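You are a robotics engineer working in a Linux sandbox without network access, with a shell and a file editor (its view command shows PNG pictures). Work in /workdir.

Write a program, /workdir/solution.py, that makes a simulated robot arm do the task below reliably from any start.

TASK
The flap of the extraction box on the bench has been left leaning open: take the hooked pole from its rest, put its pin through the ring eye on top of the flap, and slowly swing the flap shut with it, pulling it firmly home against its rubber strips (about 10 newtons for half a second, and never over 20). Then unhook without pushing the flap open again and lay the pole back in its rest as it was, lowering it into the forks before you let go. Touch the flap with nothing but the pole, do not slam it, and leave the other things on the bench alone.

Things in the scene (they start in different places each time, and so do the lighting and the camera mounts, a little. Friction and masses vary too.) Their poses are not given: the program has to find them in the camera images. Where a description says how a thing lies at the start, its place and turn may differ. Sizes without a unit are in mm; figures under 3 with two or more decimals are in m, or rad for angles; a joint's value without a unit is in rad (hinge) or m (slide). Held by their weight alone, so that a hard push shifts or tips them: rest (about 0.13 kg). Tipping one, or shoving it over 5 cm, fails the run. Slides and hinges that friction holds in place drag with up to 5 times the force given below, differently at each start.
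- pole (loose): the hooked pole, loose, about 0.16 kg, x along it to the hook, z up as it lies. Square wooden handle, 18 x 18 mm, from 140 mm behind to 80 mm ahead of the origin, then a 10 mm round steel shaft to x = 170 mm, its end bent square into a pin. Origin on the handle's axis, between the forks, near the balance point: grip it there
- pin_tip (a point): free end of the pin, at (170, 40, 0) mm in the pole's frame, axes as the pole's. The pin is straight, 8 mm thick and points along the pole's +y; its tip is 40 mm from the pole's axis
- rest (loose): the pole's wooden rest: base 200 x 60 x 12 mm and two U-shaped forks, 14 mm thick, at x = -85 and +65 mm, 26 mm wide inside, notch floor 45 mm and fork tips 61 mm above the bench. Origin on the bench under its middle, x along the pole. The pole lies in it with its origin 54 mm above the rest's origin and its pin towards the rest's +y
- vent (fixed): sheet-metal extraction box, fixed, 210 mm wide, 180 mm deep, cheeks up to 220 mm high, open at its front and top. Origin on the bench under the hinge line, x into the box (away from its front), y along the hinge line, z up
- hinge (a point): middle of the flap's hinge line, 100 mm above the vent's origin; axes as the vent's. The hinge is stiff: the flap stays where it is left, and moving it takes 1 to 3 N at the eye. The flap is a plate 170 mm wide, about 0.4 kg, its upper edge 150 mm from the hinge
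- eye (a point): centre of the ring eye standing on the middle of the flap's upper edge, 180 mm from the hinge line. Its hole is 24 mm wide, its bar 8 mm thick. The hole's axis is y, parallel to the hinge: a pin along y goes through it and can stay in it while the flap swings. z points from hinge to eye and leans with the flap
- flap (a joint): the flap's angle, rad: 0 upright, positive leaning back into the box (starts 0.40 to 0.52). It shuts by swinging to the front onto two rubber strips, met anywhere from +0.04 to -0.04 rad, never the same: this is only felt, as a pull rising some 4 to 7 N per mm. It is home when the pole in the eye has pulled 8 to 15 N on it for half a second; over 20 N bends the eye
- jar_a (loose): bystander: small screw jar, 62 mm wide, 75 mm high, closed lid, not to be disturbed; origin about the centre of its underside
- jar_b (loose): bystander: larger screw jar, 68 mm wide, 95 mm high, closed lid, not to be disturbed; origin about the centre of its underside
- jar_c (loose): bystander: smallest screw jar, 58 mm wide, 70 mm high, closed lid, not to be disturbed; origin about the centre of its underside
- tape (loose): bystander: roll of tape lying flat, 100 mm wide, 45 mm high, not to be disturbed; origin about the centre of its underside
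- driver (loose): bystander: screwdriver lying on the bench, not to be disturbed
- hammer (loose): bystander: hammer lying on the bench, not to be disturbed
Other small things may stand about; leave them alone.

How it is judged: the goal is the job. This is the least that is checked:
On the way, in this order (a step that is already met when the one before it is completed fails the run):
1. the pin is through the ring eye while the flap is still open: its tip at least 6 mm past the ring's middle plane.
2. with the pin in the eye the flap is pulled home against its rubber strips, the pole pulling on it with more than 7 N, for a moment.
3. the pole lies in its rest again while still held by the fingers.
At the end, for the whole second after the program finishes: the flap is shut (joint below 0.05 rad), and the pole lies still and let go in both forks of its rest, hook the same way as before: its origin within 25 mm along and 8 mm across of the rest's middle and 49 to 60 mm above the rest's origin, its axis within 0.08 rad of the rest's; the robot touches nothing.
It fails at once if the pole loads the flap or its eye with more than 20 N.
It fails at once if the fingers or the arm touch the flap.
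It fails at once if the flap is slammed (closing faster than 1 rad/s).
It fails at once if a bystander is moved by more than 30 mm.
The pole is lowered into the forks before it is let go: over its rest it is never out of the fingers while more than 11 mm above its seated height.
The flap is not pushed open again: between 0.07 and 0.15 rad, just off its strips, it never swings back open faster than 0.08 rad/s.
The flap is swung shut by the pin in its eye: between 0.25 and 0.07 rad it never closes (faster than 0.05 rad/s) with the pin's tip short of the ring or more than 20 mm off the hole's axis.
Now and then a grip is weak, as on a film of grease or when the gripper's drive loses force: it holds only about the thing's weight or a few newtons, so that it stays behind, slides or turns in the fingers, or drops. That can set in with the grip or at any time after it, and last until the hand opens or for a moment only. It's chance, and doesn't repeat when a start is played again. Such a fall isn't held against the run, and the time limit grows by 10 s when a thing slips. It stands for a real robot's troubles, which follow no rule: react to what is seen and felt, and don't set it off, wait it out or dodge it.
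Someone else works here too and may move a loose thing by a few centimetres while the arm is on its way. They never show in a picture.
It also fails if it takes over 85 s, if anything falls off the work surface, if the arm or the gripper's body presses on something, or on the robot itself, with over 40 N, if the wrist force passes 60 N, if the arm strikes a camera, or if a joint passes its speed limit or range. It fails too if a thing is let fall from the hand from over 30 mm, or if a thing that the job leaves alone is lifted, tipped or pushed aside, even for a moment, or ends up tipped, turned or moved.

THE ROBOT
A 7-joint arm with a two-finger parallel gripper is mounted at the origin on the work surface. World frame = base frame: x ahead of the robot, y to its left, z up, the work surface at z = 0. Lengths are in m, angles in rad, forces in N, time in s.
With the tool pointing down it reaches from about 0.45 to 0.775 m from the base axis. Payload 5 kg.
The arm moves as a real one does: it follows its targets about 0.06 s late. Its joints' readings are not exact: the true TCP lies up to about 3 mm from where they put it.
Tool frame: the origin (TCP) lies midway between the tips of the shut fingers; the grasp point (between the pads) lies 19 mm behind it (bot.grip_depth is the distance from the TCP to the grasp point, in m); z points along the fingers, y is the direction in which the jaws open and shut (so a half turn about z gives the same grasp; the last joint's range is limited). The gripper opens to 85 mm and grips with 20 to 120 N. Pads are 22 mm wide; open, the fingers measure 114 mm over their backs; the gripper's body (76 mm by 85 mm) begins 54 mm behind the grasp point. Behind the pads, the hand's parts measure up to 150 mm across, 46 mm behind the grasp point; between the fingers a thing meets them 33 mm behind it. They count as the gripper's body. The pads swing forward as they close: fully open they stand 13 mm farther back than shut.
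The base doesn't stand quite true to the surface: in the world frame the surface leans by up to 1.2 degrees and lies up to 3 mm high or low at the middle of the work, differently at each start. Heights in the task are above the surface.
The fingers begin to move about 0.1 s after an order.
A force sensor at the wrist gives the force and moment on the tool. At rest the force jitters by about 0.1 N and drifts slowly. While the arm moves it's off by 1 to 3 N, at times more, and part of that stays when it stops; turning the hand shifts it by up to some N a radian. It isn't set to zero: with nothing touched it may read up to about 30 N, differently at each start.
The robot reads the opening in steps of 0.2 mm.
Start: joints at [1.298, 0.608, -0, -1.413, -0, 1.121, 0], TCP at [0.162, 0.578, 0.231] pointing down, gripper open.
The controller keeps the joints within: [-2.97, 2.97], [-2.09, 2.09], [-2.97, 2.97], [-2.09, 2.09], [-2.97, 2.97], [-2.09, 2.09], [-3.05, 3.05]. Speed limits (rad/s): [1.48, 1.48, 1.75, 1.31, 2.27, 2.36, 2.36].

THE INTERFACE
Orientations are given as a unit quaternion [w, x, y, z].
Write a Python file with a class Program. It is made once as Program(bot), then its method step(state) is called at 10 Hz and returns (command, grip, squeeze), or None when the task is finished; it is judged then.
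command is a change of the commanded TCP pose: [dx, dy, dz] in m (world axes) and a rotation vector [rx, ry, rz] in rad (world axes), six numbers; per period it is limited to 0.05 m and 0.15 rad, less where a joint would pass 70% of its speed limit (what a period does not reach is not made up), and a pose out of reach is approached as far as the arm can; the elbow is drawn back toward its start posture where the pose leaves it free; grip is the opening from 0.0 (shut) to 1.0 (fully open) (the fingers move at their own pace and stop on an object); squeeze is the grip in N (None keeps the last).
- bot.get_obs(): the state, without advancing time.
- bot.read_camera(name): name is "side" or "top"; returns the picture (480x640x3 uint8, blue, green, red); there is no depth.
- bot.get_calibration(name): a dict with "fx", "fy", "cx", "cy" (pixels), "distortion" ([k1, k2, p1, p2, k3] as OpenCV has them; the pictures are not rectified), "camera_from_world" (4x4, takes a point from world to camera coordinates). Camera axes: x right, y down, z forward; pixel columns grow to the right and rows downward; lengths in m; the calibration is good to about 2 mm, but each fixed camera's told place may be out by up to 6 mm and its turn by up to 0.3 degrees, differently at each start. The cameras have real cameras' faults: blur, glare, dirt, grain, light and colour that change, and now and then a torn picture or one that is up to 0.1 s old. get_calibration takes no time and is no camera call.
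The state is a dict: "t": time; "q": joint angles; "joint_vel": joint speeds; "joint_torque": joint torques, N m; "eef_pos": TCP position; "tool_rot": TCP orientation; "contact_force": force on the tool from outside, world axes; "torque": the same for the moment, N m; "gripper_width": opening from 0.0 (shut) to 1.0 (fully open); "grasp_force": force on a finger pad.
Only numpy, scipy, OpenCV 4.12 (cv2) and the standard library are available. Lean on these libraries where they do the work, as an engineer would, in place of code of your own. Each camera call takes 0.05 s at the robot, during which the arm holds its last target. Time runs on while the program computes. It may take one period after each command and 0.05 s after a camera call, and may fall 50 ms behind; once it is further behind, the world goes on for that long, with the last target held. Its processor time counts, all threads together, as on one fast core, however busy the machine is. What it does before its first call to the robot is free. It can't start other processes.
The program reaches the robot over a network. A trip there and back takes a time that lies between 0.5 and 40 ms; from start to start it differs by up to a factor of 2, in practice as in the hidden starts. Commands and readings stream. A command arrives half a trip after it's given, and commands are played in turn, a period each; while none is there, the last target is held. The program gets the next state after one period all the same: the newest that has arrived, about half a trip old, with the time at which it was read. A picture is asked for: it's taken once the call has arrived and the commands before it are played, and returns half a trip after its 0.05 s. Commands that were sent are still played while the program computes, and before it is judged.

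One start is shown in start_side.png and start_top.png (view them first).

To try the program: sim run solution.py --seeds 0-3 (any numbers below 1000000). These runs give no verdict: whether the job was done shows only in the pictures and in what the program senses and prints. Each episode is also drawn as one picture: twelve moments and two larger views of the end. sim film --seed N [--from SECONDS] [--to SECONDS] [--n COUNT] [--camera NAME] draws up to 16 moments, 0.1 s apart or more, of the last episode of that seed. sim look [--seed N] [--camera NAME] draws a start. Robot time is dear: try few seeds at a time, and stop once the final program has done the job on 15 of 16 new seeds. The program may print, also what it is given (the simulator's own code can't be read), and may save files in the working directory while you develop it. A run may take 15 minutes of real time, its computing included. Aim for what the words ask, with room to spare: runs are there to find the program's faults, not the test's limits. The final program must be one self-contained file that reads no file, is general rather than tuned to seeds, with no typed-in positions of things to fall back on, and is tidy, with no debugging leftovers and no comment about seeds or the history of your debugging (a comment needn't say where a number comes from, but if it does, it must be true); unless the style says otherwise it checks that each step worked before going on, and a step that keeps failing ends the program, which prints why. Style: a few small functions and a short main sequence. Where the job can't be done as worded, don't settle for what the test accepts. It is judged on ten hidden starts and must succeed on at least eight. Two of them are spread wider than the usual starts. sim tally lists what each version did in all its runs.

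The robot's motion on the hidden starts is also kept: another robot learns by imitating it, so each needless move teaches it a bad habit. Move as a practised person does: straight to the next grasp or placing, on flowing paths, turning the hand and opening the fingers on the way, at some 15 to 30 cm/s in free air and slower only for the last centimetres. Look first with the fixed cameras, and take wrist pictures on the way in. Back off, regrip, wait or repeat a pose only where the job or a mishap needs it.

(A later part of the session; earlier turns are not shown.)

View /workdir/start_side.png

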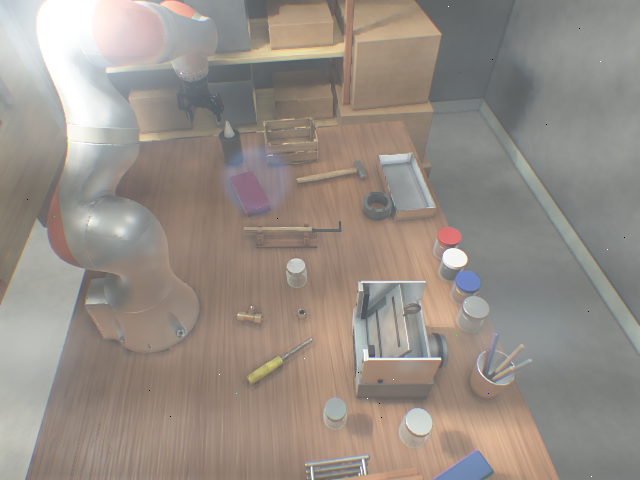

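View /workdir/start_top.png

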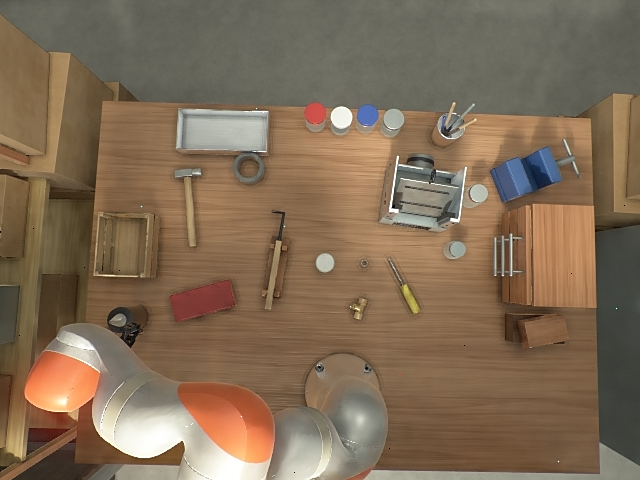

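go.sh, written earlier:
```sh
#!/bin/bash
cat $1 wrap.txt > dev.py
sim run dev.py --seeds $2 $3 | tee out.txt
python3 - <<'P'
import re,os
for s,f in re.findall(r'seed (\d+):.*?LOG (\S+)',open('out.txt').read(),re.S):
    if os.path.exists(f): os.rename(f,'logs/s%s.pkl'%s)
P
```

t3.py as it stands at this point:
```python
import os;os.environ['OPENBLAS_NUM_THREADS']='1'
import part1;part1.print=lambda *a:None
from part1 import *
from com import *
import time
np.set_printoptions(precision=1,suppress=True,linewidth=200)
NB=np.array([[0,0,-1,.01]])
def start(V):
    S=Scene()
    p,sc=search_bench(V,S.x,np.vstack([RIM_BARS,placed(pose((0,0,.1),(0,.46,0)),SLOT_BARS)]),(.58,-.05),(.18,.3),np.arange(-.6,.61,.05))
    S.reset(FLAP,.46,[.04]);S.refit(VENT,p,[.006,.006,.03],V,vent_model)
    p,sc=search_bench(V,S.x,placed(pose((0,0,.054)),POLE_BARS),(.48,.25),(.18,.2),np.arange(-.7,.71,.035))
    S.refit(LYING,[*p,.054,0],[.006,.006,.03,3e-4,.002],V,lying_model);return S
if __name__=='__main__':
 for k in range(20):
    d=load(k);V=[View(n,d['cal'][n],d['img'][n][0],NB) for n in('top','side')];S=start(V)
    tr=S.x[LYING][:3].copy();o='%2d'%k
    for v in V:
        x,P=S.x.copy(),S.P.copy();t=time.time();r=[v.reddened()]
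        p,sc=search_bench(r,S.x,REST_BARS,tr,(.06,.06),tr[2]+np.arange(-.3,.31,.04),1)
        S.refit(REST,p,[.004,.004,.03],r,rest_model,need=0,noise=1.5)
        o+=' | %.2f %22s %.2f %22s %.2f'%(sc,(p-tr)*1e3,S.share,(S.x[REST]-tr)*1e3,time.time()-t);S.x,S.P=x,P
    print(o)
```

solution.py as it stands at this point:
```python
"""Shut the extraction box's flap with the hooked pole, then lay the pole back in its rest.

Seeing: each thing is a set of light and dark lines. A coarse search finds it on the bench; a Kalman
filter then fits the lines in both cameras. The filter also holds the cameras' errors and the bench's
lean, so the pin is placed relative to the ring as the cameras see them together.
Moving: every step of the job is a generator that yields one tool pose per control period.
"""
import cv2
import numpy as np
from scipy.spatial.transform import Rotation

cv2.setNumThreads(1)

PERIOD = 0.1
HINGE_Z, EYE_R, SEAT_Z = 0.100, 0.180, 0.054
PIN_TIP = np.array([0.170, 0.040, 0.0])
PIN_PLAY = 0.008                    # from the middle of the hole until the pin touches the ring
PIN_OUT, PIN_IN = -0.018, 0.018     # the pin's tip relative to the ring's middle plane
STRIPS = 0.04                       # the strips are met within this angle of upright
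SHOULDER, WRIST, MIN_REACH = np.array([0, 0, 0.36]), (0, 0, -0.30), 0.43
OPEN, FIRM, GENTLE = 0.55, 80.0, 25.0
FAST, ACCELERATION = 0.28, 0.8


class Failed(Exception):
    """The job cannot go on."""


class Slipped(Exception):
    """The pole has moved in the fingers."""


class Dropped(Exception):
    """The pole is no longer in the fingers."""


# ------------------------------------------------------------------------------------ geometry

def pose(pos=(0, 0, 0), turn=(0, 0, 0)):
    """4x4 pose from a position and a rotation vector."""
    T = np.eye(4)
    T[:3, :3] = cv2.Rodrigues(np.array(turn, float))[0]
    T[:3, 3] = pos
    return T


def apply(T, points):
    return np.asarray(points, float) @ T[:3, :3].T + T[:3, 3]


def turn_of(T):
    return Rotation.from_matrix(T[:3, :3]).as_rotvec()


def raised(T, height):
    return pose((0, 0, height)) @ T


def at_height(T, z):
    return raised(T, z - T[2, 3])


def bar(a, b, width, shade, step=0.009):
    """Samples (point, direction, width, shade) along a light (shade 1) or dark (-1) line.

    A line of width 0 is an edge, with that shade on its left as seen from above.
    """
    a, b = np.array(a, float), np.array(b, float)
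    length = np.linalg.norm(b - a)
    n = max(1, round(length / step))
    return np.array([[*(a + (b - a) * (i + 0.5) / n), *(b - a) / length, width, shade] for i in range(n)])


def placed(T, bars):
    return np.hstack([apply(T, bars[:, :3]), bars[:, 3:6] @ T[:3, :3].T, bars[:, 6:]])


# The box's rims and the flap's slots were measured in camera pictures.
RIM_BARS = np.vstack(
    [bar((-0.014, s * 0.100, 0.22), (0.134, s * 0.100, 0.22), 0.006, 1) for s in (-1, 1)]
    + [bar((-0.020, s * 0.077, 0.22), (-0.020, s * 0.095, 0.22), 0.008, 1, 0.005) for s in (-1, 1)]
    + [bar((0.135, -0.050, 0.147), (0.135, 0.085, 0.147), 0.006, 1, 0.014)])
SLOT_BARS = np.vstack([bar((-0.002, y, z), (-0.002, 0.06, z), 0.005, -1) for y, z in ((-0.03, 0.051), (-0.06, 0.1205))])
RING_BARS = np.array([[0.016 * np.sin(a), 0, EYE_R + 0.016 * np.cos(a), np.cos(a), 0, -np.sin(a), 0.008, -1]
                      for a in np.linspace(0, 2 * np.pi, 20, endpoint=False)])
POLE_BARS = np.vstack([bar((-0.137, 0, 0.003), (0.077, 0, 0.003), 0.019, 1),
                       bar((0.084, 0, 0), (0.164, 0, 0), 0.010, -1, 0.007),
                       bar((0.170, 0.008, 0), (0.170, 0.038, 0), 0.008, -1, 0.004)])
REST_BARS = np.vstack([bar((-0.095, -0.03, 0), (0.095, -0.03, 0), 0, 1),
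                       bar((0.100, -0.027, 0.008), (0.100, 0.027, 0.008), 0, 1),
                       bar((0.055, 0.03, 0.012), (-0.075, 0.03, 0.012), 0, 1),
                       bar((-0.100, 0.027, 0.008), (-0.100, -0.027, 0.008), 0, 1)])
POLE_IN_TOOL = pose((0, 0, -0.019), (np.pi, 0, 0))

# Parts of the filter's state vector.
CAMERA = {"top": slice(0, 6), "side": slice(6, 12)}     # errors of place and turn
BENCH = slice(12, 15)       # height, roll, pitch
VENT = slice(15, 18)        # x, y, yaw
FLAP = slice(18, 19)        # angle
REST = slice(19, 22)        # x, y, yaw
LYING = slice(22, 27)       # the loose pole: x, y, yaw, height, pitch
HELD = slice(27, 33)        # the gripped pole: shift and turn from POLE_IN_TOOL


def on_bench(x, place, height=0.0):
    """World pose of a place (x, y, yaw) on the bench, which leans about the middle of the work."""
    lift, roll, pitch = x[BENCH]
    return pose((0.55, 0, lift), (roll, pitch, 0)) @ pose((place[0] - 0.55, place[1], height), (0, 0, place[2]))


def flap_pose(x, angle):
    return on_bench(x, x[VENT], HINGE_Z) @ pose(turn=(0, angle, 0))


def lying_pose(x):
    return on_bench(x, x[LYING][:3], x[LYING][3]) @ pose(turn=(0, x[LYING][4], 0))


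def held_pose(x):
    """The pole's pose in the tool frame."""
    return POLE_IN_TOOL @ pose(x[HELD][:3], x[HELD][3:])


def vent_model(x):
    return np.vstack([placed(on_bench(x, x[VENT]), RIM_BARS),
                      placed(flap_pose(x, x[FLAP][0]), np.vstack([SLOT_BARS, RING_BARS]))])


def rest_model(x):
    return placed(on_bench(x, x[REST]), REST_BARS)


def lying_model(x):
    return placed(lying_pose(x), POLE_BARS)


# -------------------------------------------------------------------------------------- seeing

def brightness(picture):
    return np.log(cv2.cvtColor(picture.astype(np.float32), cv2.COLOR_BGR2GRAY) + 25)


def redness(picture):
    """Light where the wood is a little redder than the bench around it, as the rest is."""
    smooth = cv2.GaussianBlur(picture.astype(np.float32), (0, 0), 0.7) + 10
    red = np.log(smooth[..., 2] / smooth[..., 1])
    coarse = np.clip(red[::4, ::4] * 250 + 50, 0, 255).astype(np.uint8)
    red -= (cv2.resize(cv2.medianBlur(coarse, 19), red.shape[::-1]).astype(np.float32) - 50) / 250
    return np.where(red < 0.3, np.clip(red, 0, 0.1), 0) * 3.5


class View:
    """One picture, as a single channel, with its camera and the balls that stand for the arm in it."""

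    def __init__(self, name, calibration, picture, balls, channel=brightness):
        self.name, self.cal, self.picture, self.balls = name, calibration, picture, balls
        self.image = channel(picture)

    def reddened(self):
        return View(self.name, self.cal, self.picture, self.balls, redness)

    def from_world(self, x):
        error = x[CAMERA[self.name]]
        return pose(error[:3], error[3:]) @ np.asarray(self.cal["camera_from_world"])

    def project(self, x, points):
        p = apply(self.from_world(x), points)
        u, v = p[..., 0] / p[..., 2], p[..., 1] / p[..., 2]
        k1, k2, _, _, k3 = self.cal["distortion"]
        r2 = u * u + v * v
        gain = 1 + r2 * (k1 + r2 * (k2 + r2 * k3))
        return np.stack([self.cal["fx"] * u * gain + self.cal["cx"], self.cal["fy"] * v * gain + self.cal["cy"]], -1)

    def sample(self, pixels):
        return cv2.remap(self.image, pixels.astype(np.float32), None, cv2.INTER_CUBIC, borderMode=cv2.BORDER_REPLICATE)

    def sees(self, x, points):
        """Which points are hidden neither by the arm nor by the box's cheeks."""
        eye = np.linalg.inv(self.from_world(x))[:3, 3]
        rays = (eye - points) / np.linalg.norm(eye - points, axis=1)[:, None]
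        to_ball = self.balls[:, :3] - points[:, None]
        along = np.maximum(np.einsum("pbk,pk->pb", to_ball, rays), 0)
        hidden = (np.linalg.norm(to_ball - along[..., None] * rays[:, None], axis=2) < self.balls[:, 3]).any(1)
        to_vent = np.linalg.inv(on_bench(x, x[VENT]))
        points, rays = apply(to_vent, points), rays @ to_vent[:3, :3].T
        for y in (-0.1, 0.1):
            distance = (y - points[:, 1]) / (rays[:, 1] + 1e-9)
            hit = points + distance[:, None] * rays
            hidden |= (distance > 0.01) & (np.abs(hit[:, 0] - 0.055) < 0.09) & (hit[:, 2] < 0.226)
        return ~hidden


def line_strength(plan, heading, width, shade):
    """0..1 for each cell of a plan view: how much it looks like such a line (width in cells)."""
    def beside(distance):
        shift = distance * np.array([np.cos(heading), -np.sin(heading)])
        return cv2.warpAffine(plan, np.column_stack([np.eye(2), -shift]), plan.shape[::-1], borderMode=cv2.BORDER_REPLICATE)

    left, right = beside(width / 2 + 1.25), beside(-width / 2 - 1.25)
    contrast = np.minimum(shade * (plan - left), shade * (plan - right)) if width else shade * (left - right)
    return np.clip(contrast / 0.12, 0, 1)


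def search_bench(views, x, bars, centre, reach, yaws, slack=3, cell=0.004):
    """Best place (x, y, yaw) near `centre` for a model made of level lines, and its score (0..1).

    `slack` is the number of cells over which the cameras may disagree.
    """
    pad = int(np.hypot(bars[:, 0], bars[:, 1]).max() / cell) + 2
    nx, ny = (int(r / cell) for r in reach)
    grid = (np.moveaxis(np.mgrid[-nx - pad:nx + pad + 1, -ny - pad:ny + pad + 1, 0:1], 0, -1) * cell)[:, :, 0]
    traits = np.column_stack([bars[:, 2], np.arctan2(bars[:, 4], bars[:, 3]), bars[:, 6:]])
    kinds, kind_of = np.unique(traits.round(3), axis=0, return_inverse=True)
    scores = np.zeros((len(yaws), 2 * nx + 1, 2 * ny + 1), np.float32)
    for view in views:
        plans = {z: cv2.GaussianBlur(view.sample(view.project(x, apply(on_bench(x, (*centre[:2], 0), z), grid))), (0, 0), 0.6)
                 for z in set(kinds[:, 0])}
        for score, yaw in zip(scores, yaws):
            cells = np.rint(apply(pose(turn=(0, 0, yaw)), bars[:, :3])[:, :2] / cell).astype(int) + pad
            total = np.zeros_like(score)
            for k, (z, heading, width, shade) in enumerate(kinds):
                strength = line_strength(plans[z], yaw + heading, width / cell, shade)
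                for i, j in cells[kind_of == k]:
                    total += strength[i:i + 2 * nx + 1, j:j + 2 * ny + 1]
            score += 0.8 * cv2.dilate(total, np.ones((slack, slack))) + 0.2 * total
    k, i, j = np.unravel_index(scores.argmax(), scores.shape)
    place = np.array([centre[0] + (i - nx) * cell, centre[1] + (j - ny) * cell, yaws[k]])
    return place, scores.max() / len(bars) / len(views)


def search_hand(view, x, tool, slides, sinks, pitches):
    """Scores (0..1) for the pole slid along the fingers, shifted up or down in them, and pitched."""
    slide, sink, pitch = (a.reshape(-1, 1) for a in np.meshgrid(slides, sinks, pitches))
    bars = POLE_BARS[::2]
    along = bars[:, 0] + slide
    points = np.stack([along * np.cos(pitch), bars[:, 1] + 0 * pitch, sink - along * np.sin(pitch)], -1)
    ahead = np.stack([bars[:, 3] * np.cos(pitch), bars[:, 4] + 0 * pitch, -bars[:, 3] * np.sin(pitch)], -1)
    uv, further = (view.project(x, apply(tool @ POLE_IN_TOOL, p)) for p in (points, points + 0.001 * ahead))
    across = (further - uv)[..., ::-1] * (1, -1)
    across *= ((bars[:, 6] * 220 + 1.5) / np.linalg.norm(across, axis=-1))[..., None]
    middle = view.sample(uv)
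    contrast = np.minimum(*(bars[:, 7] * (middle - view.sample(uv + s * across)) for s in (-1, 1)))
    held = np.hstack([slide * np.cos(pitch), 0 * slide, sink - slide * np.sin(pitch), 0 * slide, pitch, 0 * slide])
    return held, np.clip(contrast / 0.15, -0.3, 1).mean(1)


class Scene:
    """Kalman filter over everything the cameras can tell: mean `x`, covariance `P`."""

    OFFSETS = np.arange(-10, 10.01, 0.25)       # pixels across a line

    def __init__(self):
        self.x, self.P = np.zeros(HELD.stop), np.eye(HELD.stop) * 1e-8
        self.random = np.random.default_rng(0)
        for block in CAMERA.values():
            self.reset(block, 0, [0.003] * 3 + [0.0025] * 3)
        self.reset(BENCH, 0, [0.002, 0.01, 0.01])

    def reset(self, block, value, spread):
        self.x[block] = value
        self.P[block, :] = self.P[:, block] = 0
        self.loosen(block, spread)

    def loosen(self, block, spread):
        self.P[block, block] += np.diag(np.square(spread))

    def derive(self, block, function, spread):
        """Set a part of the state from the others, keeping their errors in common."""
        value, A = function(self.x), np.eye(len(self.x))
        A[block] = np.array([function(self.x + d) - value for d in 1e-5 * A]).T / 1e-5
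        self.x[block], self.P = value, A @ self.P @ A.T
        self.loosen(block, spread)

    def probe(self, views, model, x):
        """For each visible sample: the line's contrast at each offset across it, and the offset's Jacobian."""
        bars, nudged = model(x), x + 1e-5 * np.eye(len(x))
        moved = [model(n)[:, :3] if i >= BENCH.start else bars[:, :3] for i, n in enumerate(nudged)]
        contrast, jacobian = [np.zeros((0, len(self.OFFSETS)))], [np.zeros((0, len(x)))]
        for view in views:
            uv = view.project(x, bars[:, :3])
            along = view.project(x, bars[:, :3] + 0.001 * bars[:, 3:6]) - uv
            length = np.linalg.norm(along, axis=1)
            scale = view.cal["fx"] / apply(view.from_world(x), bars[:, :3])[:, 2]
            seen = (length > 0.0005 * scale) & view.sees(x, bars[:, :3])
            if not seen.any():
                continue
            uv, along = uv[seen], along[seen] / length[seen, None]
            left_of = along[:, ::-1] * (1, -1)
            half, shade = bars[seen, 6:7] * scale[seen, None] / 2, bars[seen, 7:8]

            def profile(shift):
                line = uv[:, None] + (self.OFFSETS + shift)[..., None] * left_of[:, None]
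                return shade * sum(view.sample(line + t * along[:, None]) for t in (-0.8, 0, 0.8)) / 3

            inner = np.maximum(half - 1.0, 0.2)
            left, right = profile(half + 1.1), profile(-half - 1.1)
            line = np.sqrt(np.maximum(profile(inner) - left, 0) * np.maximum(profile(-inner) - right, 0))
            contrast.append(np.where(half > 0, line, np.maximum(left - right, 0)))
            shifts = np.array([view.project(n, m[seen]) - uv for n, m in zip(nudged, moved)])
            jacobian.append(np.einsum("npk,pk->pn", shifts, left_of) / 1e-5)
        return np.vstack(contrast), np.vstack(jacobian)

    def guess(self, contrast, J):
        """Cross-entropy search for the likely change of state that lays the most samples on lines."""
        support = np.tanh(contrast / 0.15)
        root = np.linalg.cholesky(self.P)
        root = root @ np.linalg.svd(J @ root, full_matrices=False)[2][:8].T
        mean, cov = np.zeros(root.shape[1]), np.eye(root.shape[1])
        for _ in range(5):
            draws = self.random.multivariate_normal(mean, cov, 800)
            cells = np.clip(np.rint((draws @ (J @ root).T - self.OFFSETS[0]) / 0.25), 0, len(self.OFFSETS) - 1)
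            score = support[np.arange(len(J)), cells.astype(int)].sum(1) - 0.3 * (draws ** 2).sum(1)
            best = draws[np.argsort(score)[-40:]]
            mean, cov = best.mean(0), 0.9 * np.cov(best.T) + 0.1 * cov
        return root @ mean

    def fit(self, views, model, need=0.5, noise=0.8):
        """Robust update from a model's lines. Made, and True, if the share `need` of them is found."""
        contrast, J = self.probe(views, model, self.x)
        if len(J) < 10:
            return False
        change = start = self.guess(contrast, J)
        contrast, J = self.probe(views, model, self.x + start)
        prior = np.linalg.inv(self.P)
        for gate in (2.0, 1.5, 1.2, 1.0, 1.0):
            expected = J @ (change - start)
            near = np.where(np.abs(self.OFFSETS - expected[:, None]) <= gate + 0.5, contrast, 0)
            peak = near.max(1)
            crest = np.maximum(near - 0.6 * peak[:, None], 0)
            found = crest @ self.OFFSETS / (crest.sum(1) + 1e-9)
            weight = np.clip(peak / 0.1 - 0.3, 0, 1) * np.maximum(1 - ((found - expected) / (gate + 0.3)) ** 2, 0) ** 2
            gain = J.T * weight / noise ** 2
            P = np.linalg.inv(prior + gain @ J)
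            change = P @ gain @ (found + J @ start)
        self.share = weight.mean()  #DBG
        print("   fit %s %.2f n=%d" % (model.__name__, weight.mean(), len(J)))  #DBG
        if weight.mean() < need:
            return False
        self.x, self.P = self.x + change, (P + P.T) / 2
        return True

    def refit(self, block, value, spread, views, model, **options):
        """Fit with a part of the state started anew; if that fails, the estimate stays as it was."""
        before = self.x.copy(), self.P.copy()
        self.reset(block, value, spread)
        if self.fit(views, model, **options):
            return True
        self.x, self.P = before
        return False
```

```bash
cd /workdir; sed -i 's/part1.print=lambda \*a:None/part1.__dict__["print"]=lambda *a:None/; s/^from part1 import \*/from part1 import *\ndel print/' t3.py; python3 t3.py
```

```text
 0 | 0.88          [12.  4. 60.] 0.57       [12.8  2.9 53.4] 0.04 | 0.94       [  8.   0. -20.] 0.81       [10.   0.9 -2.4] 0.04
 1 | 0.85          [-8.  0. 20.] 0.63       [-7.4 -0.8  7.1] 0.04 | 0.98          [-4. -4. 20.] 0.83       [-5.7 -2.4 12.8] 0.04
 2 | 0.66       [-36. -32.  20.] 0.39    [-36.  -35.1  16.1] 0.04 | 0.66          [-4.  0. 20.] 0.71       [-1.4 -0.6 30.7] 0.04
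 3 | 0.54       [ 24.   0. -60.] 0.34    [ 23.5   0.6 -41.3] 0.04 | 0.84       [  0.  -4. -20.] 0.77       [ 2.4 -2.3  2. ] 0.04
 4 | 0.78          [-8.  4. 20.] 0.40       [-7.5  4.2 21.5] 0.03 | 0.78          [-8.  0. 20.] 0.50       [-7.8 -0.8 13.1] 0.04
 5 | 0.22       [ 16.  56. -60.] 0.09    [ 15.6  54.7 -61.4] 0.04 | 0.59       [  8. -28. -20.] 0.45    [  9.  -27.6 -16.6] 0.04
 6 | 0.60          [-4. -4. 60.] 0.50       [-4.7 -4.8 45.6] 0.04 | 0.55       [-16.   0.  60.] 0.67    [-14.    1.2  48.7] 0.04
 7 | 0.48       [-32.   8. 140.] 0.33    [-33.1   9.4 135.5] 0.04 | 0.79          [ 4. -4. 60.] 0.76       [ 5.5 -2.8 43.2] 0.04
 8 | 0.66       [  0.   8. -20.] 0.60       [ 2.5  6.2 -8.6] 0.04 | 0.48    [   4.   -4. -100.] 0.57    [  5.7  -4.9 -93.5] 0.04
 9 | 0.59       [ 28.  -4. -60.] 0.35    [ 28.7  -3.7 -59.1] 0.04 | 0.90          [-8.  0. 20.] 0.85       [-8.1  1.4 10.5] 0.04
10 | 0.75       [-12.  -4. -20.] 0.53    [-11.5  -4.6 -20.9] 0.04 | 0.20       [-60.  60. 220.] 0.12    [-59.2  60.1 216.5] 0.04
11 | 0.37       [ 48. -36. -20.] 0.25    [ 48.  -34.7 -15.4] 0.04 | 0.87          [ 4.  0. 20.] 0.72          [4.9 0.8 7.1] 0.04
12 | 0.86       [  4.   0. -20.] 0.61    [  4.9   2.  -21.3] 0.03 | 0.88          [ 4. -4. 20.] 0.67       [ 4.7 -1.6  8.4] 0.03
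13 | 0.46       [-60.  56.  20.] 0.39    [-61.8  57.8  14.1] 0.03 | 0.77          [ 4. -4. 20.] 0.66       [ 3.7 -3.3 15.5] 0.03
14 | 0.22    [  32.  -44. -260.] 0.15 [  32.   -42.9 -259.3] 0.03 | 0.65          [-4. -4. 20.] 0.42       [-4.1 -1.9 13.5] 0.03
15 | 0.56       [-12.   0.  20.] 0.40    [-12.4   1.8  20.7] 0.04 | 0.67       [-12.  -4.  20.] 0.30    [-11.2  -3.5  38.7] 0.04
16 | 0.75       [ -4.   8. 100.] 0.42       [-4.   8.3 89.8] 0.04 | 0.48       [-12.  -4. -20.] 0.48    [ -9.5  -4.1 -24.1] 0.04
17 | 0.58       [-24.   4.  60.] 0.34    [-22.5   3.8  50.3] 0.03 | 0.58       [-12.   4. -60.] 0.39    [-10.9   2.9 -51.3] 0.04
18 | 0.59          [12. 12. 60.] 0.46       [12.3 11.4 44.7] 0.04 | 0.73          [-8. -8. 20.] 0.52       [-7.9 -4.7 12.1] 0.04
19 | 0.56       [  0.  -4. -20.] 0.53    [  1.   -5.3 -14.4] 0.04 | 0.80       [ -4.  -4. -20.] 0.63    [ -2.8  -0.6 -11. ] 0.03
```

```bash
cd /workdir; python3 - <<'E'
s=open('part1.py').read()
def cut(a,b,new=''):
    global s
    i=s.index(a);j=s.index(b,i);s=s[:i]+new+s[j:]
def rep(a,b):
    global s
    assert s.count(a)==1,a;s=s.replace(a,b)
cut('    """Samples (point, direction','    a, b = np.array','    """Samples (point, direction, width, shade) along a light (shade 1) or dark (-1) line."""\n')
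cut('REST_BARS =','POLE_IN_TOOL')
cut('def rest_model','def lying_model')
cut('def brightness','class View')
cut('    """One picture, as','    def from_world','''    """One picture with its camera, and the balls (centre, radius) that stand for the arm in it."""

    def __init__(self, name, calibration, picture, balls):
        self.name, self.cal, self.balls = name, calibration, balls
        self.colour = np.log(picture.astype(np.float32) + 25)
        self.grey = cv2.cvtColor(self.colour, cv2.COLOR_BGR2GRAY)

''')
cut('    def sample(','    def sees','''    def sample(self, pixels, colour=False):
        image = self.colour if colour else self.grey
        return cv2.remap(image, pixels.astype(np.float32), None, cv2.INTER_CUBIC, borderMode=cv2.BORDER_REPLICATE)

''')
rep(' if width else shade * (left - right)','')
rep('''            line = np.sqrt(np.maximum(profile(inner) - left, 0) * np.maximum(profile(-inner) - right, 0))
            contrast.append(np.where(half > 0, line, np.maximum(left - right, 0)))
''','''            contrast.append(np.sqrt(np.maximum(profile(inner) - left, 0) * np.maximum(profile(-inner) - right, 0)))
''')
rep('x, y, yaw\nLYING',"x, y, yaw of the pole's seat in the rest\nLYING")
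s+='''

# -------------------------------------------------------------------------------------- moving

def trajectory(start, legs):
    """Tool poses, one per period, from rest to rest along `legs` (pose, speed) with rounded corners."""
    lever = 0.25    # a turn of 1 rad counts as this much way
    nodes = [np.r_[T[:3, 3], lever * turn_of(T @ np.linalg.inv(start))] for T in [start] + [T for T, _ in legs]]
    keep = [0] + [i for i in range(1, len(nodes)) if np.linalg.norm(nodes[i] - nodes[i - 1]) > 1e-5]
    nodes, speeds = np.array(nodes)[keep], [legs[i - 1][1] for i in keep[1:]]
    if not speeds:
        return []
    steps = np.diff(nodes, axis=0)
    lengths = np.linalg.norm(steps, axis=1)
    room = lengths * np.r_[0.7, np.full(len(steps), 0.5)][:len(steps)]
    room[-1] = 0.7 * lengths[-1]
    cut = np.r_[0, np.minimum(np.minimum(room[:-1], room[1:]), 0.08), 0]
    points, limits, u = [], [], np.linspace(0, 1, 30, endpoint=False)[:, None]
    for i, way in enumerate(steps / lengths[:, None]):
        a, b = nodes[i] + cut[i] * way, nodes[i + 1] - cut[i + 1] * way
        if np.linalg.norm(b - a) > 1e-6:
            points += list(a + u * (b - a))
            limits += [speeds[i]] * len(u)
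        if i + 1 < len(steps):
            onward = steps[i + 1] / lengths[i + 1]
            c = nodes[i + 1] + cut[i + 1] * onward
            points += list((1 - u) ** 2 * b + 2 * u * (1 - u) * nodes[i + 1] + u ** 2 * c)
            cornering = np.sqrt(ACCELERATION * cut[i + 1] / (np.linalg.norm(onward - way) + 1e-6))
            limits += list(np.minimum(np.linspace(speeds[i], speeds[i + 1], len(u)), cornering))
    points, v = np.array(points + [nodes[-1]]), np.array([0] + limits[1:] + [0])
    gaps = np.linalg.norm(np.diff(points, axis=0), axis=1)
    way = np.r_[0, np.cumsum(gaps)]
    v = np.sqrt((v ** 2 + 2 * ACCELERATION * np.abs(way - way[:, None])).min(1))
    times = np.r_[0, np.cumsum(2 * gaps / (v[:-1] + v[1:]))]
    ticks = np.linspace(0, times[-1], int(np.ceil(times[-1] / PERIOD)) + 1)[1:]
    samples = np.column_stack([np.interp(ticks, times, column) for column in points.T])
    return [pose(s[:3], s[3:] / lever) @ pose(turn=turn_of(start)) for s in samples]


def reachable_lean(tool_at):
    """The smallest lean for which the pose `tool_at(lean)` keeps the wrist far enough from the shoulder."""
    for lean in sorted(np.arange(-0.6, 0.61, 0.02), key=abs):
        if np.linalg.norm(apply(tool_at(lean), WRIST) - SHOULDER) > MIN_REACH:
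            return lean
    raise Failed("the pose needed is too close to the robot's base")


class Arm:
    """The robot's latest readings, what it has been told, and its basic moves."""

    def __init__(self, bot):
        self.bot, self.target = bot, None
        self.calibration = {name: bot.get_calibration(name) for name in CAMERA}
        self.opening, self.squeeze, self.holding = 1.0, FIRM, False

    def sense(self, state):
        self.state, self.force = state, np.array(state["contact_force"])
        self.tool = pose(state["eef_pos"], Rotation.from_quat(state["tool_rot"], scalar_first=True).as_rotvec())
        self.width = 0.085 * state["gripper_width"]
        if self.target is None:
            self.target = self.tool

    def order(self, target):
        change = np.r_[target[:3, 3] - self.target[:3, 3], turn_of(target @ np.linalg.inv(self.target))]
        self.target = target
        return change, self.opening, self.squeeze

    def look(self, names=CAMERA):
        q1, q2 = self.state["q"][:2]
        elbow = SHOULDER + 0.42 * np.array([np.sin(q2) * np.cos(q1), np.sin(q2) * np.sin(q1), np.cos(q2)])
        hand = [[*apply(self.tool, (0, 0, -back)), radius]
                for back, radius in ((0.015, 0.02), (0.05, 0.035), (0.10, 0.05), (0.16, 0.055), (0.23, 0.07))]
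        forearm = [[*centre, 0.085] for centre in np.linspace(apply(self.tool, WRIST), elbow, 7)]
        return [View(name, self.calibration[name], self.bot.read_camera(name), np.array(hand + forearm)) for name in names]

    def step(self, target):
        yield target
        if self.holding and self.width < 0.008:
            self.holding = False
            raise Dropped

    def follow(self, poses, limit=15.0):
        """Play the poses. Returns False, having stepped back from the contact, if the force changes by `limit`."""
        zero, played = self.force, [self.target] * 2
        for target in poses:
            yield from self.step(target)
            played.append(target)
            if np.linalg.norm(self.force - zero) > limit:
                yield from self.step(played[-3])
                return False
        return True

    def move(self, *legs):
        if not (yield from self.follow(trajectory(self.target, legs))):
            raise Failed("the hand or the pole ran into something")

    def settle(self):
        """Wait until the arm is still, and take over where it stands if it fell short of its target."""
        for _ in range(6):
            if np.linalg.norm(self.tool[:3, 3] - self.target[:3, 3]) < 0.001:
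                return
            yield from self.step(self.target)
        self.target = self.tool

    def fingers(self, opening):
        """Open or close the fingers, and wait until they have stopped."""
        self.opening, self.holding = opening, False
        for waited in range(12):
            width = self.width
            yield self.target
            if waited > 1 and (abs(self.width - width) < 0.0005 or abs(self.width - 0.085 * opening) < 0.008
                               or (opening == 0 and self.state["grasp_force"] > 0.8 * self.squeeze)):
                return


# ------------------------------------------------------------------------------------- the job

class Job:
    def __init__(self, arm):
        self.arm, self.scene = arm, Scene()
        self.shut = False

    def run(self):
        self.survey()
        for attempt in range(4):
            try:
                yield from self.pick_up()
                if not self.shut:
                    yield from self.shut_flap()
                yield from self.lay_down()
                if self.shut:
                    return
            except Dropped:
                raise Failed("dropped")

    # .................................................................................. looking

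    def survey(self):
        """Find the box and the pole before the arm gets in the way."""
        scene = self.scene
        vent_bars = np.vstack([RIM_BARS, placed(pose((0, 0, HINGE_Z), (0, 0.46, 0)), SLOT_BARS)])
        scene.reset(FLAP, 0.46, [0.04])
        for _ in range(3):
            views = self.arm.look()
            place, _ = search_bench(views, scene.x, vent_bars, (0.60, 0), (0.20, 0.40), np.arange(-0.7, 0.71, 0.05))
            if scene.refit(VENT, place, [0.006, 0.006, 0.03], views, vent_model) and self.find_pole(views, (0.5, 0.15, 0), (0.2, 0.35), 0.7):
                return
        raise Failed("the box or the pole was not found in the pictures")

    def find_pole(self, views, near, reach=(0.07, 0.07), turn=0.4):
        """Find the pole lying in its rest."""
        scene = self.scene
        bars = placed(pose((0, 0, SEAT_Z)), POLE_BARS)
        place, _ = search_bench(views, scene.x, bars, near, reach, near[2] + np.arange(-turn, turn + 0.01, 0.04))
        return scene.refit(LYING, [*place, SEAT_Z, 0], [0.006, 0.006, 0.03, 0.0003, 0.002], views, lying_model)

    def held_model(self, x):
        return placed(self.arm.tool @ held_pose(x), POLE_BARS)

    def slip(self, held):
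        """How far the pin is from where it was in the hand when the pole was gripped."""
        return np.linalg.norm(apply(pose(held[:3], held[3:]), PIN_TIP) - self.pin_as_gripped)

    def track_pole(self, views):
        """Measure the pole in the fingers, wherever it may have slipped to. True if it was found."""
        scene = self.scene
        scene.loosen(HELD, [0.0015, 0.0007, 0.0007, 0.003, 0.008, 0.003])
        if scene.fit(views, self.held_model):
            return True
        held, score = search_hand(views[-1], scene.x, self.arm.tool, np.arange(-0.07, 0.135, 0.007),
                                  np.arange(-0.018, 0.019, 0.006), np.arange(-0.6, 1.6, 0.04))
        best = held[score.argmax()]
        best[1] = scene.x[HELD][1]
        return scene.refit(HELD, best, [0.006, 0.001, 0.004, 0.015, 0.03, 0.005], views, self.held_model, need=0.4)

    def looks_slipped(self):
        """A glance from the side without stopping: has the pole clearly slid or turned in the fingers?"""
        x = self.scene.x
        held, score = search_hand(self.arm.look(["side"])[0], x, self.arm.tool, x[HELD][0] + np.arange(-0.024, 0.06, 0.006),
                                  x[HELD][2] + np.arange(-0.016, 0.017, 0.004), x[HELD][4] + np.arange(-0.2, 0.9, 0.05))
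        same = (np.abs(held[:, 0] - x[HELD][0]) < 0.013) & (np.abs(held[:, 4] - x[HELD][4]) < 0.11)
        print("   glance %.2f %.2f" % (score[same].max(), score[~same].max()), held[score.argmax()].round(3))  #DBG
        return score[~same].max() > score[same].max() + 0.1

    # ................................................................................ the steps

    def grasp_pose(self):
        pole = lying_pose(self.scene.x)

        def tool_at(lean):
            return pole @ pose(turn=(0, lean, 0)) @ np.linalg.inv(POLE_IN_TOOL)

        return tool_at(reachable_lean(tool_at))

    def pick_up(self):
        arm, scene = self.arm, self.scene
        arm.opening, arm.squeeze = OPEN, FIRM
        for _ in range(3):
            grasp = self.grasp_pose()
            if np.linalg.norm((grasp - arm.target)[:2, 3]) > 0.06:
                yield from arm.move((raised(grasp, 0.13), FAST), (raised(grasp, 0.045), FAST))
            if not self.find_pole(arm.look(), scene.x[LYING]):
                continue
            print("   pole moved", (self.grasp_pose() - grasp)[:3, 3].round(4))  #DBG
            grasp = self.grasp_pose()
            if np.linalg.norm((grasp - arm.target)[:2, 3]) > 0.008 and arm.target[2, 3] > grasp[2, 3] + 0.02:
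                yield from arm.move((raised(grasp, 0.04), 0.15), (grasp, 0.1))
            else:
                yield from arm.move((grasp, 0.1))
            yield from arm.fingers(0.0)
            if 0.013 < arm.width < 0.021:
                self.note_grip()
                return
            yield from arm.fingers(OPEN)
            yield from arm.move((raised(grasp, 0.045), 0.15))
        raise Failed("the pole could not be gripped")

    def note_grip(self):
        """The fingers centre and square the pole; along it and in height it stays as it lay."""
        arm, scene = self.arm, self.scene
        arm.holding = True

        def as_it_lay(x):
            T = np.linalg.inv(arm.tool @ POLE_IN_TOOL) @ lying_pose(x)
            return np.r_[T[:3, 3], turn_of(T)] * (1, 0, 1, 0, 1, 0)

        scene.derive(HELD, as_it_lay, [0.001, 0.0015, 0.0003, 0.015, 0.002, 0.005])
        scene.derive(REST, lambda x: x[LYING][:3], [0.0005, 0.0005, 0.002])
        scene.fit(arm.look(), self.held_model)
        self.pin_as_gripped = apply(pose(scene.x[HELD][:3], scene.x[HELD][3:]), PIN_TIP)
        print("   held", scene.x[HELD].round(4))  #DBG

    def pin_at(self, angle, depth, lean):
        """Tool pose with the pin on the eye's arc at `angle`, its tip `depth` past the ring's middle plane."""
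        x = self.scene.x
        tip = flap_pose(x, angle) @ pose((0, depth, EYE_R), (0, lean - angle, 0))
        return tip @ pose(-PIN_TIP) @ np.linalg.inv(held_pose(x))

    def lean_for(self, angle):
        return reachable_lean(lambda lean: self.pin_at(angle, 0, lean))

    def shut_flap(self):
        """Hook, swing, pull home and unhook. If the pole slips, back out so that it can be gripped anew."""
        try:
            yield from self.carry_to_eye()
            yield from self.hook()
            try:
                yield from self.swing()
            finally_ = None
            yield from self.unhook()
        except Slipped:
            print("the pole slipped in the fingers")
'''
s=s[:s.index('    def shut_flap')]+'''    def shut_flap(self):
        """Hook, swing, pull home and unhook. If the pole slips, back out so that it can be gripped anew."""
        self.hooked = False
        try:
            yield from self.carry_to_eye()
            yield from self.hook()
            yield from self.swing()
        except Slipped:
            print("the pole slipped in the fingers", self.arm.state["t"])
        if self.hooked:
            yield from self.unhook()

    def carry_to_eye(self):
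        arm, angle = self.arm, self.scene.x[FLAP][0]
        start, beside = arm.target, self.pin_at(angle, PIN_OUT, self.lean_for(angle))
        over = raised(beside, 0.06)
        path = trajectory(start, [(raised(start, 0.04), 0.12), (at_height(start, over[2, 3]), FAST), (over, FAST), (beside, 0.12)])
        clear = next(i for i, T in enumerate(path) if T[2, 3] > start[2, 3] + 0.04)
        yield from arm.follow(path[:clear])
        if self.looks_slipped():
            raise Slipped
        if not (yield from arm.follow(path[clear:], 10.0)):
            raise Slipped

    def hook(self):
        """Measure pin and ring together, then slide the pin through."""
        arm, scene = self.arm, self.scene
        for _ in range(3):
            yield from arm.settle()
            views = arm.look()
            if not self.track_pole(views):
                continue
            print("   held", scene.x[HELD].round(4), "slip %.4f" % self.slip(scene.x[HELD]))  #DBG
            if self.slip(scene.x[HELD]) > 0.012:
                raise Slipped
            scene.fit(views, vent_model, need=0.4)
            angle = scene.x[FLAP][0]
            self.lean, self.zero = self.lean_for(angle), arm.force
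            near, through = (self.pin_at(angle, depth, self.lean) for depth in (-0.009, PIN_IN))
            print("   correction", (self.pin_at(angle, PIN_OUT, self.lean) - arm.target)[:3, 3].round(4), angle.round(3))  #DBG
            if (yield from arm.follow(trajectory(arm.target, [(near, 0.05), (through, 0.035)]), 4.5)):
                self.hooked = True
                return
            yield from arm.move((self.pin_at(angle, PIN_OUT, self.lean), 0.05))
            scene.loosen(FLAP, [0.02])
            scene.loosen(HELD, [0.002, 0.002, 0.002, 0.01, 0.01, 0.005])
        raise Failed("the pin would not go through the eye")

    def pull(self):
        """The pole's pull on the eye (N) along the flap's closing direction."""
        return (self.arm.force - self.zero) @ flap_pose(self.scene.x, self.angle + PIN_PLAY / EYE_R)[:3, 0]

    def swing(self):
        """Draw the eye along its arc to just short of the strips, then pull it home."""
        arm, start = self.arm, self.scene.x[FLAP][0]
        end, leans = STRIPS + (0.005 - PIN_PLAY) / EYE_R, (self.lean, self.lean_for(-0.1))
        self.angle, speed, pulls = start, 0.0, []
        while self.angle > end:
            speed = min(speed + 0.006, 0.022, 0.003 + 0.3 * (self.angle - end))
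            self.angle -= speed
            self.lean = np.interp(self.angle, (end + 0.05, start), leans[::-1])
            yield from arm.step(self.pin_at(self.angle, PIN_IN, self.lean))
            pulls.append(self.pull())
            if np.linalg.norm(arm.force - self.zero) > 17:
                raise Failed("the flap will not swing without overloading its eye")
            if len(pulls) == 10 and self.looks_slipped():
                raise Slipped
        yield from self.pull_home(np.median(pulls[-10:]))

    def pull_home(self, drag):
        """Creep on until the strips push back, and hold the pull there."""
        arm = self.arm
        goal = np.clip(drag + 3.0, 10.5, 14.0)
        print("   drag %.1f" % drag)  #DBG
        touched, held = False, 0
        while held < 7:
            pull = self.pull()
            touched = touched or pull > drag + 1.5
            held = held + 1 if abs(pull - goal) < 1.3 and pull > drag + 1.0 else 0
            advance = (goal - pull) * 0.00005 if touched else max((goal - drag) * 0.00009, 0.0003)
            self.angle -= advance / EYE_R
            if self.angle < -STRIPS - (PIN_PLAY + 0.008) / EYE_R:
                raise Slipped
            yield from arm.step(self.pin_at(self.angle, PIN_IN, self.lean))
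        print("   home at %.3f pull %.1f t %.1f" % (self.angle + PIN_PLAY / EYE_R, pull, arm.state["t"]))  #DBG
        self.views = arm.look()
        self.shut = True

    def unhook(self):
        """Ease the pin back to the middle of the hole and draw it out sideways."""
        arm, angle = self.arm, self.angle + 0.007 / EYE_R
        slack, out = (self.pin_at(angle, depth, self.lean) for depth in (PIN_IN, PIN_OUT - 0.004))
        yield from arm.move((slack, 0.03), (out, 0.08))

    def seat_pose(self):
        x = self.scene.x
        return on_bench(x, x[REST], SEAT_Z) @ np.linalg.inv(held_pose(x))

    def lay_down(self):
        arm, scene = self.arm, self.scene
        seat = self.seat_pose()
        if np.linalg.norm((seat - arm.target)[:2, 3]) > 0.05:
            up = raised(arm.target, 0.065)
            yield from arm.move((up, 0.2), (at_height(seat, up[2, 3]), FAST), (raised(seat, 0.03), FAST))
        yield from arm.settle()
        self.track_pole(arm.look())
        print("   held", scene.x[HELD].round(4), "seat change", (self.seat_pose() - seat)[:3, 3].round(4))  #DBG
        seat = self.seat_pose()
        arm.squeeze = GENTLE
        if (yield from arm.follow(trajectory(arm.target, [(raised(seat, 0.012), 0.05), (raised(seat, 0.002), 0.03)]), 4.0)):
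            yield from arm.follow([raised(seat, z) for z in np.arange(0.0015, -0.008, -0.0005)], 3.0)
        print("   seated at %.4f" % (arm.target - seat)[2, 3])  #DBG
        yield from arm.fingers(OPEN)
        yield from arm.move((raised(arm.target, 0.06), 0.2))
        self.find_pole(arm.look(), scene.x[REST])
        print("   end", (scene.x[LYING][:3] - scene.x[REST]).round(4))  #DBG


class Program:
    def __init__(self, bot):
        self.arm = Arm(bot)
        self.steps = Job(self.arm).run()

    def step(self, state):
        self.arm.sense(state)
        try:
            return self.arm.order(next(self.steps))
        except StopIteration:
            return None
        except Failed as reason:
            print("stopped:", reason)
            return None
'''
open('solution.py','w').write(s)
E
./go.sh solution.py 4-7 --film
```

```text
seed 4: ran (23.45 s, 0.43 s of it while the program computed)
  peaks (forces smoothed over 0.04 s; joint_speed as a share of its limit): {'wrist_N': 16.06, 'joint_speed': 0.34}
  printed:
    LOG /workdir/logs/e35e7f.pkl
       fit vent_model 0.88 n=178
       fit lying_model 0.79 n=86
       fit lying_model 0.77 n=56
       pole moved [-0.0018  0.0018 -0.0001]
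       fit held_model 0.83 n=50
       held [ 0.0005  0.0002  0.0001  0.0002  0.0024 -0.0021]
       glance 0.69 0.57 [0.    0.    0.008 0.    0.052 0.   ]
       fit held_model 0.81 n=46
       held [-0.0004 -0.0001 -0.0003 -0.0003  0.0038 -0.0021] slip 0.0011
       fit vent_model 0.87 n=154
       correction [ 0.0012 -0.0002  0.0007] 0.501
       glance 0.71 0.65 [-0.    -0.     0.003 -0.     0.054 -0.   ]
       drag 3.5
       home at -0.005 pull 10.6 t 15.1
       fit held_model 0.80 n=50
       held [ 0.0007 -0.0002 -0.0007 -0.0005  0.0071 -0.0027] seat change [-0.0012  0.      0.0001]
       seated at 0.0005
       fit lying_model 0.81 n=57
       end [-0.0001  0.0004 -0.0024]
seed 5: ran (39.48 s, 0.85 s of it while the program computed)
  peaks (forces smoothed over 0.04 s; joint_speed as a share of its limit): {'wrist_N': 10.64, 'joint_speed': 0.35}
  printed:
    LOG /workdir/logs/cc4555.pkl
       fit vent_model 0.79 n=179
       fit lying_model 0.86 n=76
       fit lying_model 0.73 n=45
       pole moved [ 0.0006  0.0004 -0.    ]
       fit held_model 0.70 n=39
       held [ 0.0001 -0.0001 -0.     -0.0007  0.0021 -0.002 ]
       glance 0.50 0.47 [0.    0.    0.004 0.    0.002 0.   ]
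       fit held_model 0.43 n=44
       fit held_model 0.47 n=37
       held [-0.0082 -0.0001 -0.0002 -0.0004  0.0462 -0.0001] slip 0.0115
       fit vent_model 0.77 n=149
       correction [ 0.0091 -0.0012  0.0005] 0.408
       fit held_model 0.48 n=45
       fit held_model 0.58 n=42
       held [-0.0212 -0.0001  0.0006 -0.0006  0.0352  0.0006] slip 0.0221
    the pole slipped in the fingers 9.5917
       fit held_model 0.48 n=37
       fit held_model 0.77 n=37
       held [ 0.0006 -0.0002  0.0004 -0.0002  0.0143 -0.0013] seat change [-0.0223 -0.0001 -0.0006]
       seated at 0.0015
       fit lying_model 0.75 n=46
       end [-0.0004  0.0009 -0.0053]
       fit lying_model 0.76 n=46
       pole moved [ 0.0003  0.0001 -0.    ]
       fit held_model 0.71 n=39
       held [ 0.0002 -0.0002 -0.0001 -0.0006  0.0017 -0.0023]
       glance 0.56 0.51 [0.    0.    0.004 0.    0.002 0.   ]
       fit held_model 0.15 n=44
       fit held_model 0.59 n=37
       held [-0.0044 -0.0002 -0.0011  0.0012  0.1461  0.002 ] slip 0.0262
    the pole slipped in the fingers 19.5
       fit held_model 0.66 n=46
       held [-0.0009 -0.0014 -0.0014 -0.0019  0.1454 -0.001 ] seat change [-0.0044  0.0015 -0.0006]
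       seated at 0.0072
       fit lying_model 0.76 n=52
       end [ 0.0024  0.0029 -0.0218]
       fit lying_model 0.76 n=52
       pole moved [ 0.0001 -0.0001  0.    ]
       fit held_model 0.75 n=39
       held [ 0.0004  0.0003 -0.0001 -0.0002  0.0015 -0.0017]
       glance 0.45 0.51 [0.018 0.    0.004 0.    0.001 0.   ]
       fit held_model 0.25 n=44
       fit held_model 0.57 n=37
       held [-0.0077  0.0002  0.0005 -0.      0.0843  0.0013] slip 0.0161
    the pole slipped in the fingers 29.0167
       fit held_model 0.69 n=42
       held [-0.0035 -0.0008  0.0003 -0.0021  0.0836 -0.0017] seat change [-0.0048  0.0013 -0.0003]
       seated at 0.0228
       fit lying_model 0.55 n=48
       end [ 0.0022  0.0028 -0.0305]
       fit lying_model 0.56 n=48
       pole moved [ 0.0005  0.0003 -0.0001]
       fit held_model 0.41 n=38
       held [-0.      0.     -0.      0.      0.0001  0.    ]
       glance 0.41 0.52 [0.018 0.    0.013 0.    0.15  0.   ]
    the pole slipped in the fingers 35.5417
       fit held_model 0.48 n=39
       fit held_model 0.79 n=39
       held [ 0.0063 -0.0004  0.0063  0.0001  0.0997  0.0003] seat change [-0.0033  0.0007 -0.0064]
       seated at 0.0072
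       fit lying_model 0.78 n=51
       end [ 0.0004  0.002  -0.0131]
seed 6: ran (21.78 s, 0.58 s of it while the program computed)
  peaks (forces smoothed over 0.04 s; joint_speed as a share of its limit): {'wrist_N': 29.1, 'joint_speed': 0.34}
  printed:
    LOG /workdir/logs/f772ee.pkl
       fit vent_model 0.90 n=179
       fit lying_model 0.86 n=59
       fit lying_model 0.81 n=24
       pole moved [-0.0014  0.0012 -0.0002]
       fit held_model 0.90 n=22
       held [ 0.0001  0.0013  0.     -0.0003  0.0016 -0.0008]
       glance 0.45 0.48 [0.036 0.    0.014 0.    0.052 0.   ]
       fit held_model 0.61 n=47
       held [-0.0017  0.0012  0.0004 -0.0011  0.0079 -0.004 ] slip 0.0020
       fit vent_model 0.90 n=156
       correction [0.0018 0.0002 0.0003] 0.487
       glance 0.45 0.42 [-0.008 -0.     0.008 -0.     0.057 -0.   ]
       drag 4.2
       home at 0.033 pull 10.3 t 14.0
       fit held_model 0.84 n=22
       held [-0.0022  0.0014  0.     -0.0013  0.0068 -0.0047] seat change [ 0.0003 -0.0001 -0.    ]
       seated at 0.0005
       fit lying_model 0.89 n=24
       end [0.0015 0.0003 0.0077]
seed 7: ran (24.62 s, 0.67 s of it while the program computed)
  peaks (forces smoothed over 0.04 s; joint_speed as a share of its limit): {'wrist_N': 13.2, 'joint_speed': 0.32}
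  printed:
    LOG /workdir/logs/9b3e48.pkl
       fit vent_model 0.89 n=178
       fit lying_model 0.89 n=86
       fit lying_model 0.72 n=50
       pole moved [-0.0001  0.0007 -0.    ]
       fit held_model 0.70 n=46
       held [ 0.0001  0.0001 -0.0001 -0.0003  0.002  -0.0014]
       glance 0.66 0.51 [0.006 0.    0.015 0.    0.102 0.   ]
       fit held_model 0.48 n=45
       fit held_model 0.42 n=45
       held [ 0.0024  0.0001 -0.0014 -0.0011  0.0347  0.0011] slip 0.0072
       fit vent_model 0.87 n=153
       correction [-0.0003 -0.0002  0.0011] 0.492
       glance 0.55 0.61 [0.026 0.    0.004 0.    0.084 0.   ]
       drag 6.1
       home at -0.016 pull 10.4 t 16.9
       fit held_model 0.73 n=48
       held [ 0.0024  0.0001 -0.0006 -0.0014  0.021   0.0013] seat change [-0.0001  0.     -0.0013]
       seated at 0.0015
       fit lying_model 0.82 n=53
       end [-0.0003  0.0005 -0.0113]
seed 4 drawn, picture: /workdir/pics/film_26_4.png
seed 5 drawn, picture: /workdir/pics/film_26_5.png
seed 6 drawn, picture: /workdir/pics/film_26_6.png
seed 7 drawn, picture: /workdir/pics/film_26_7.png
4 run
```

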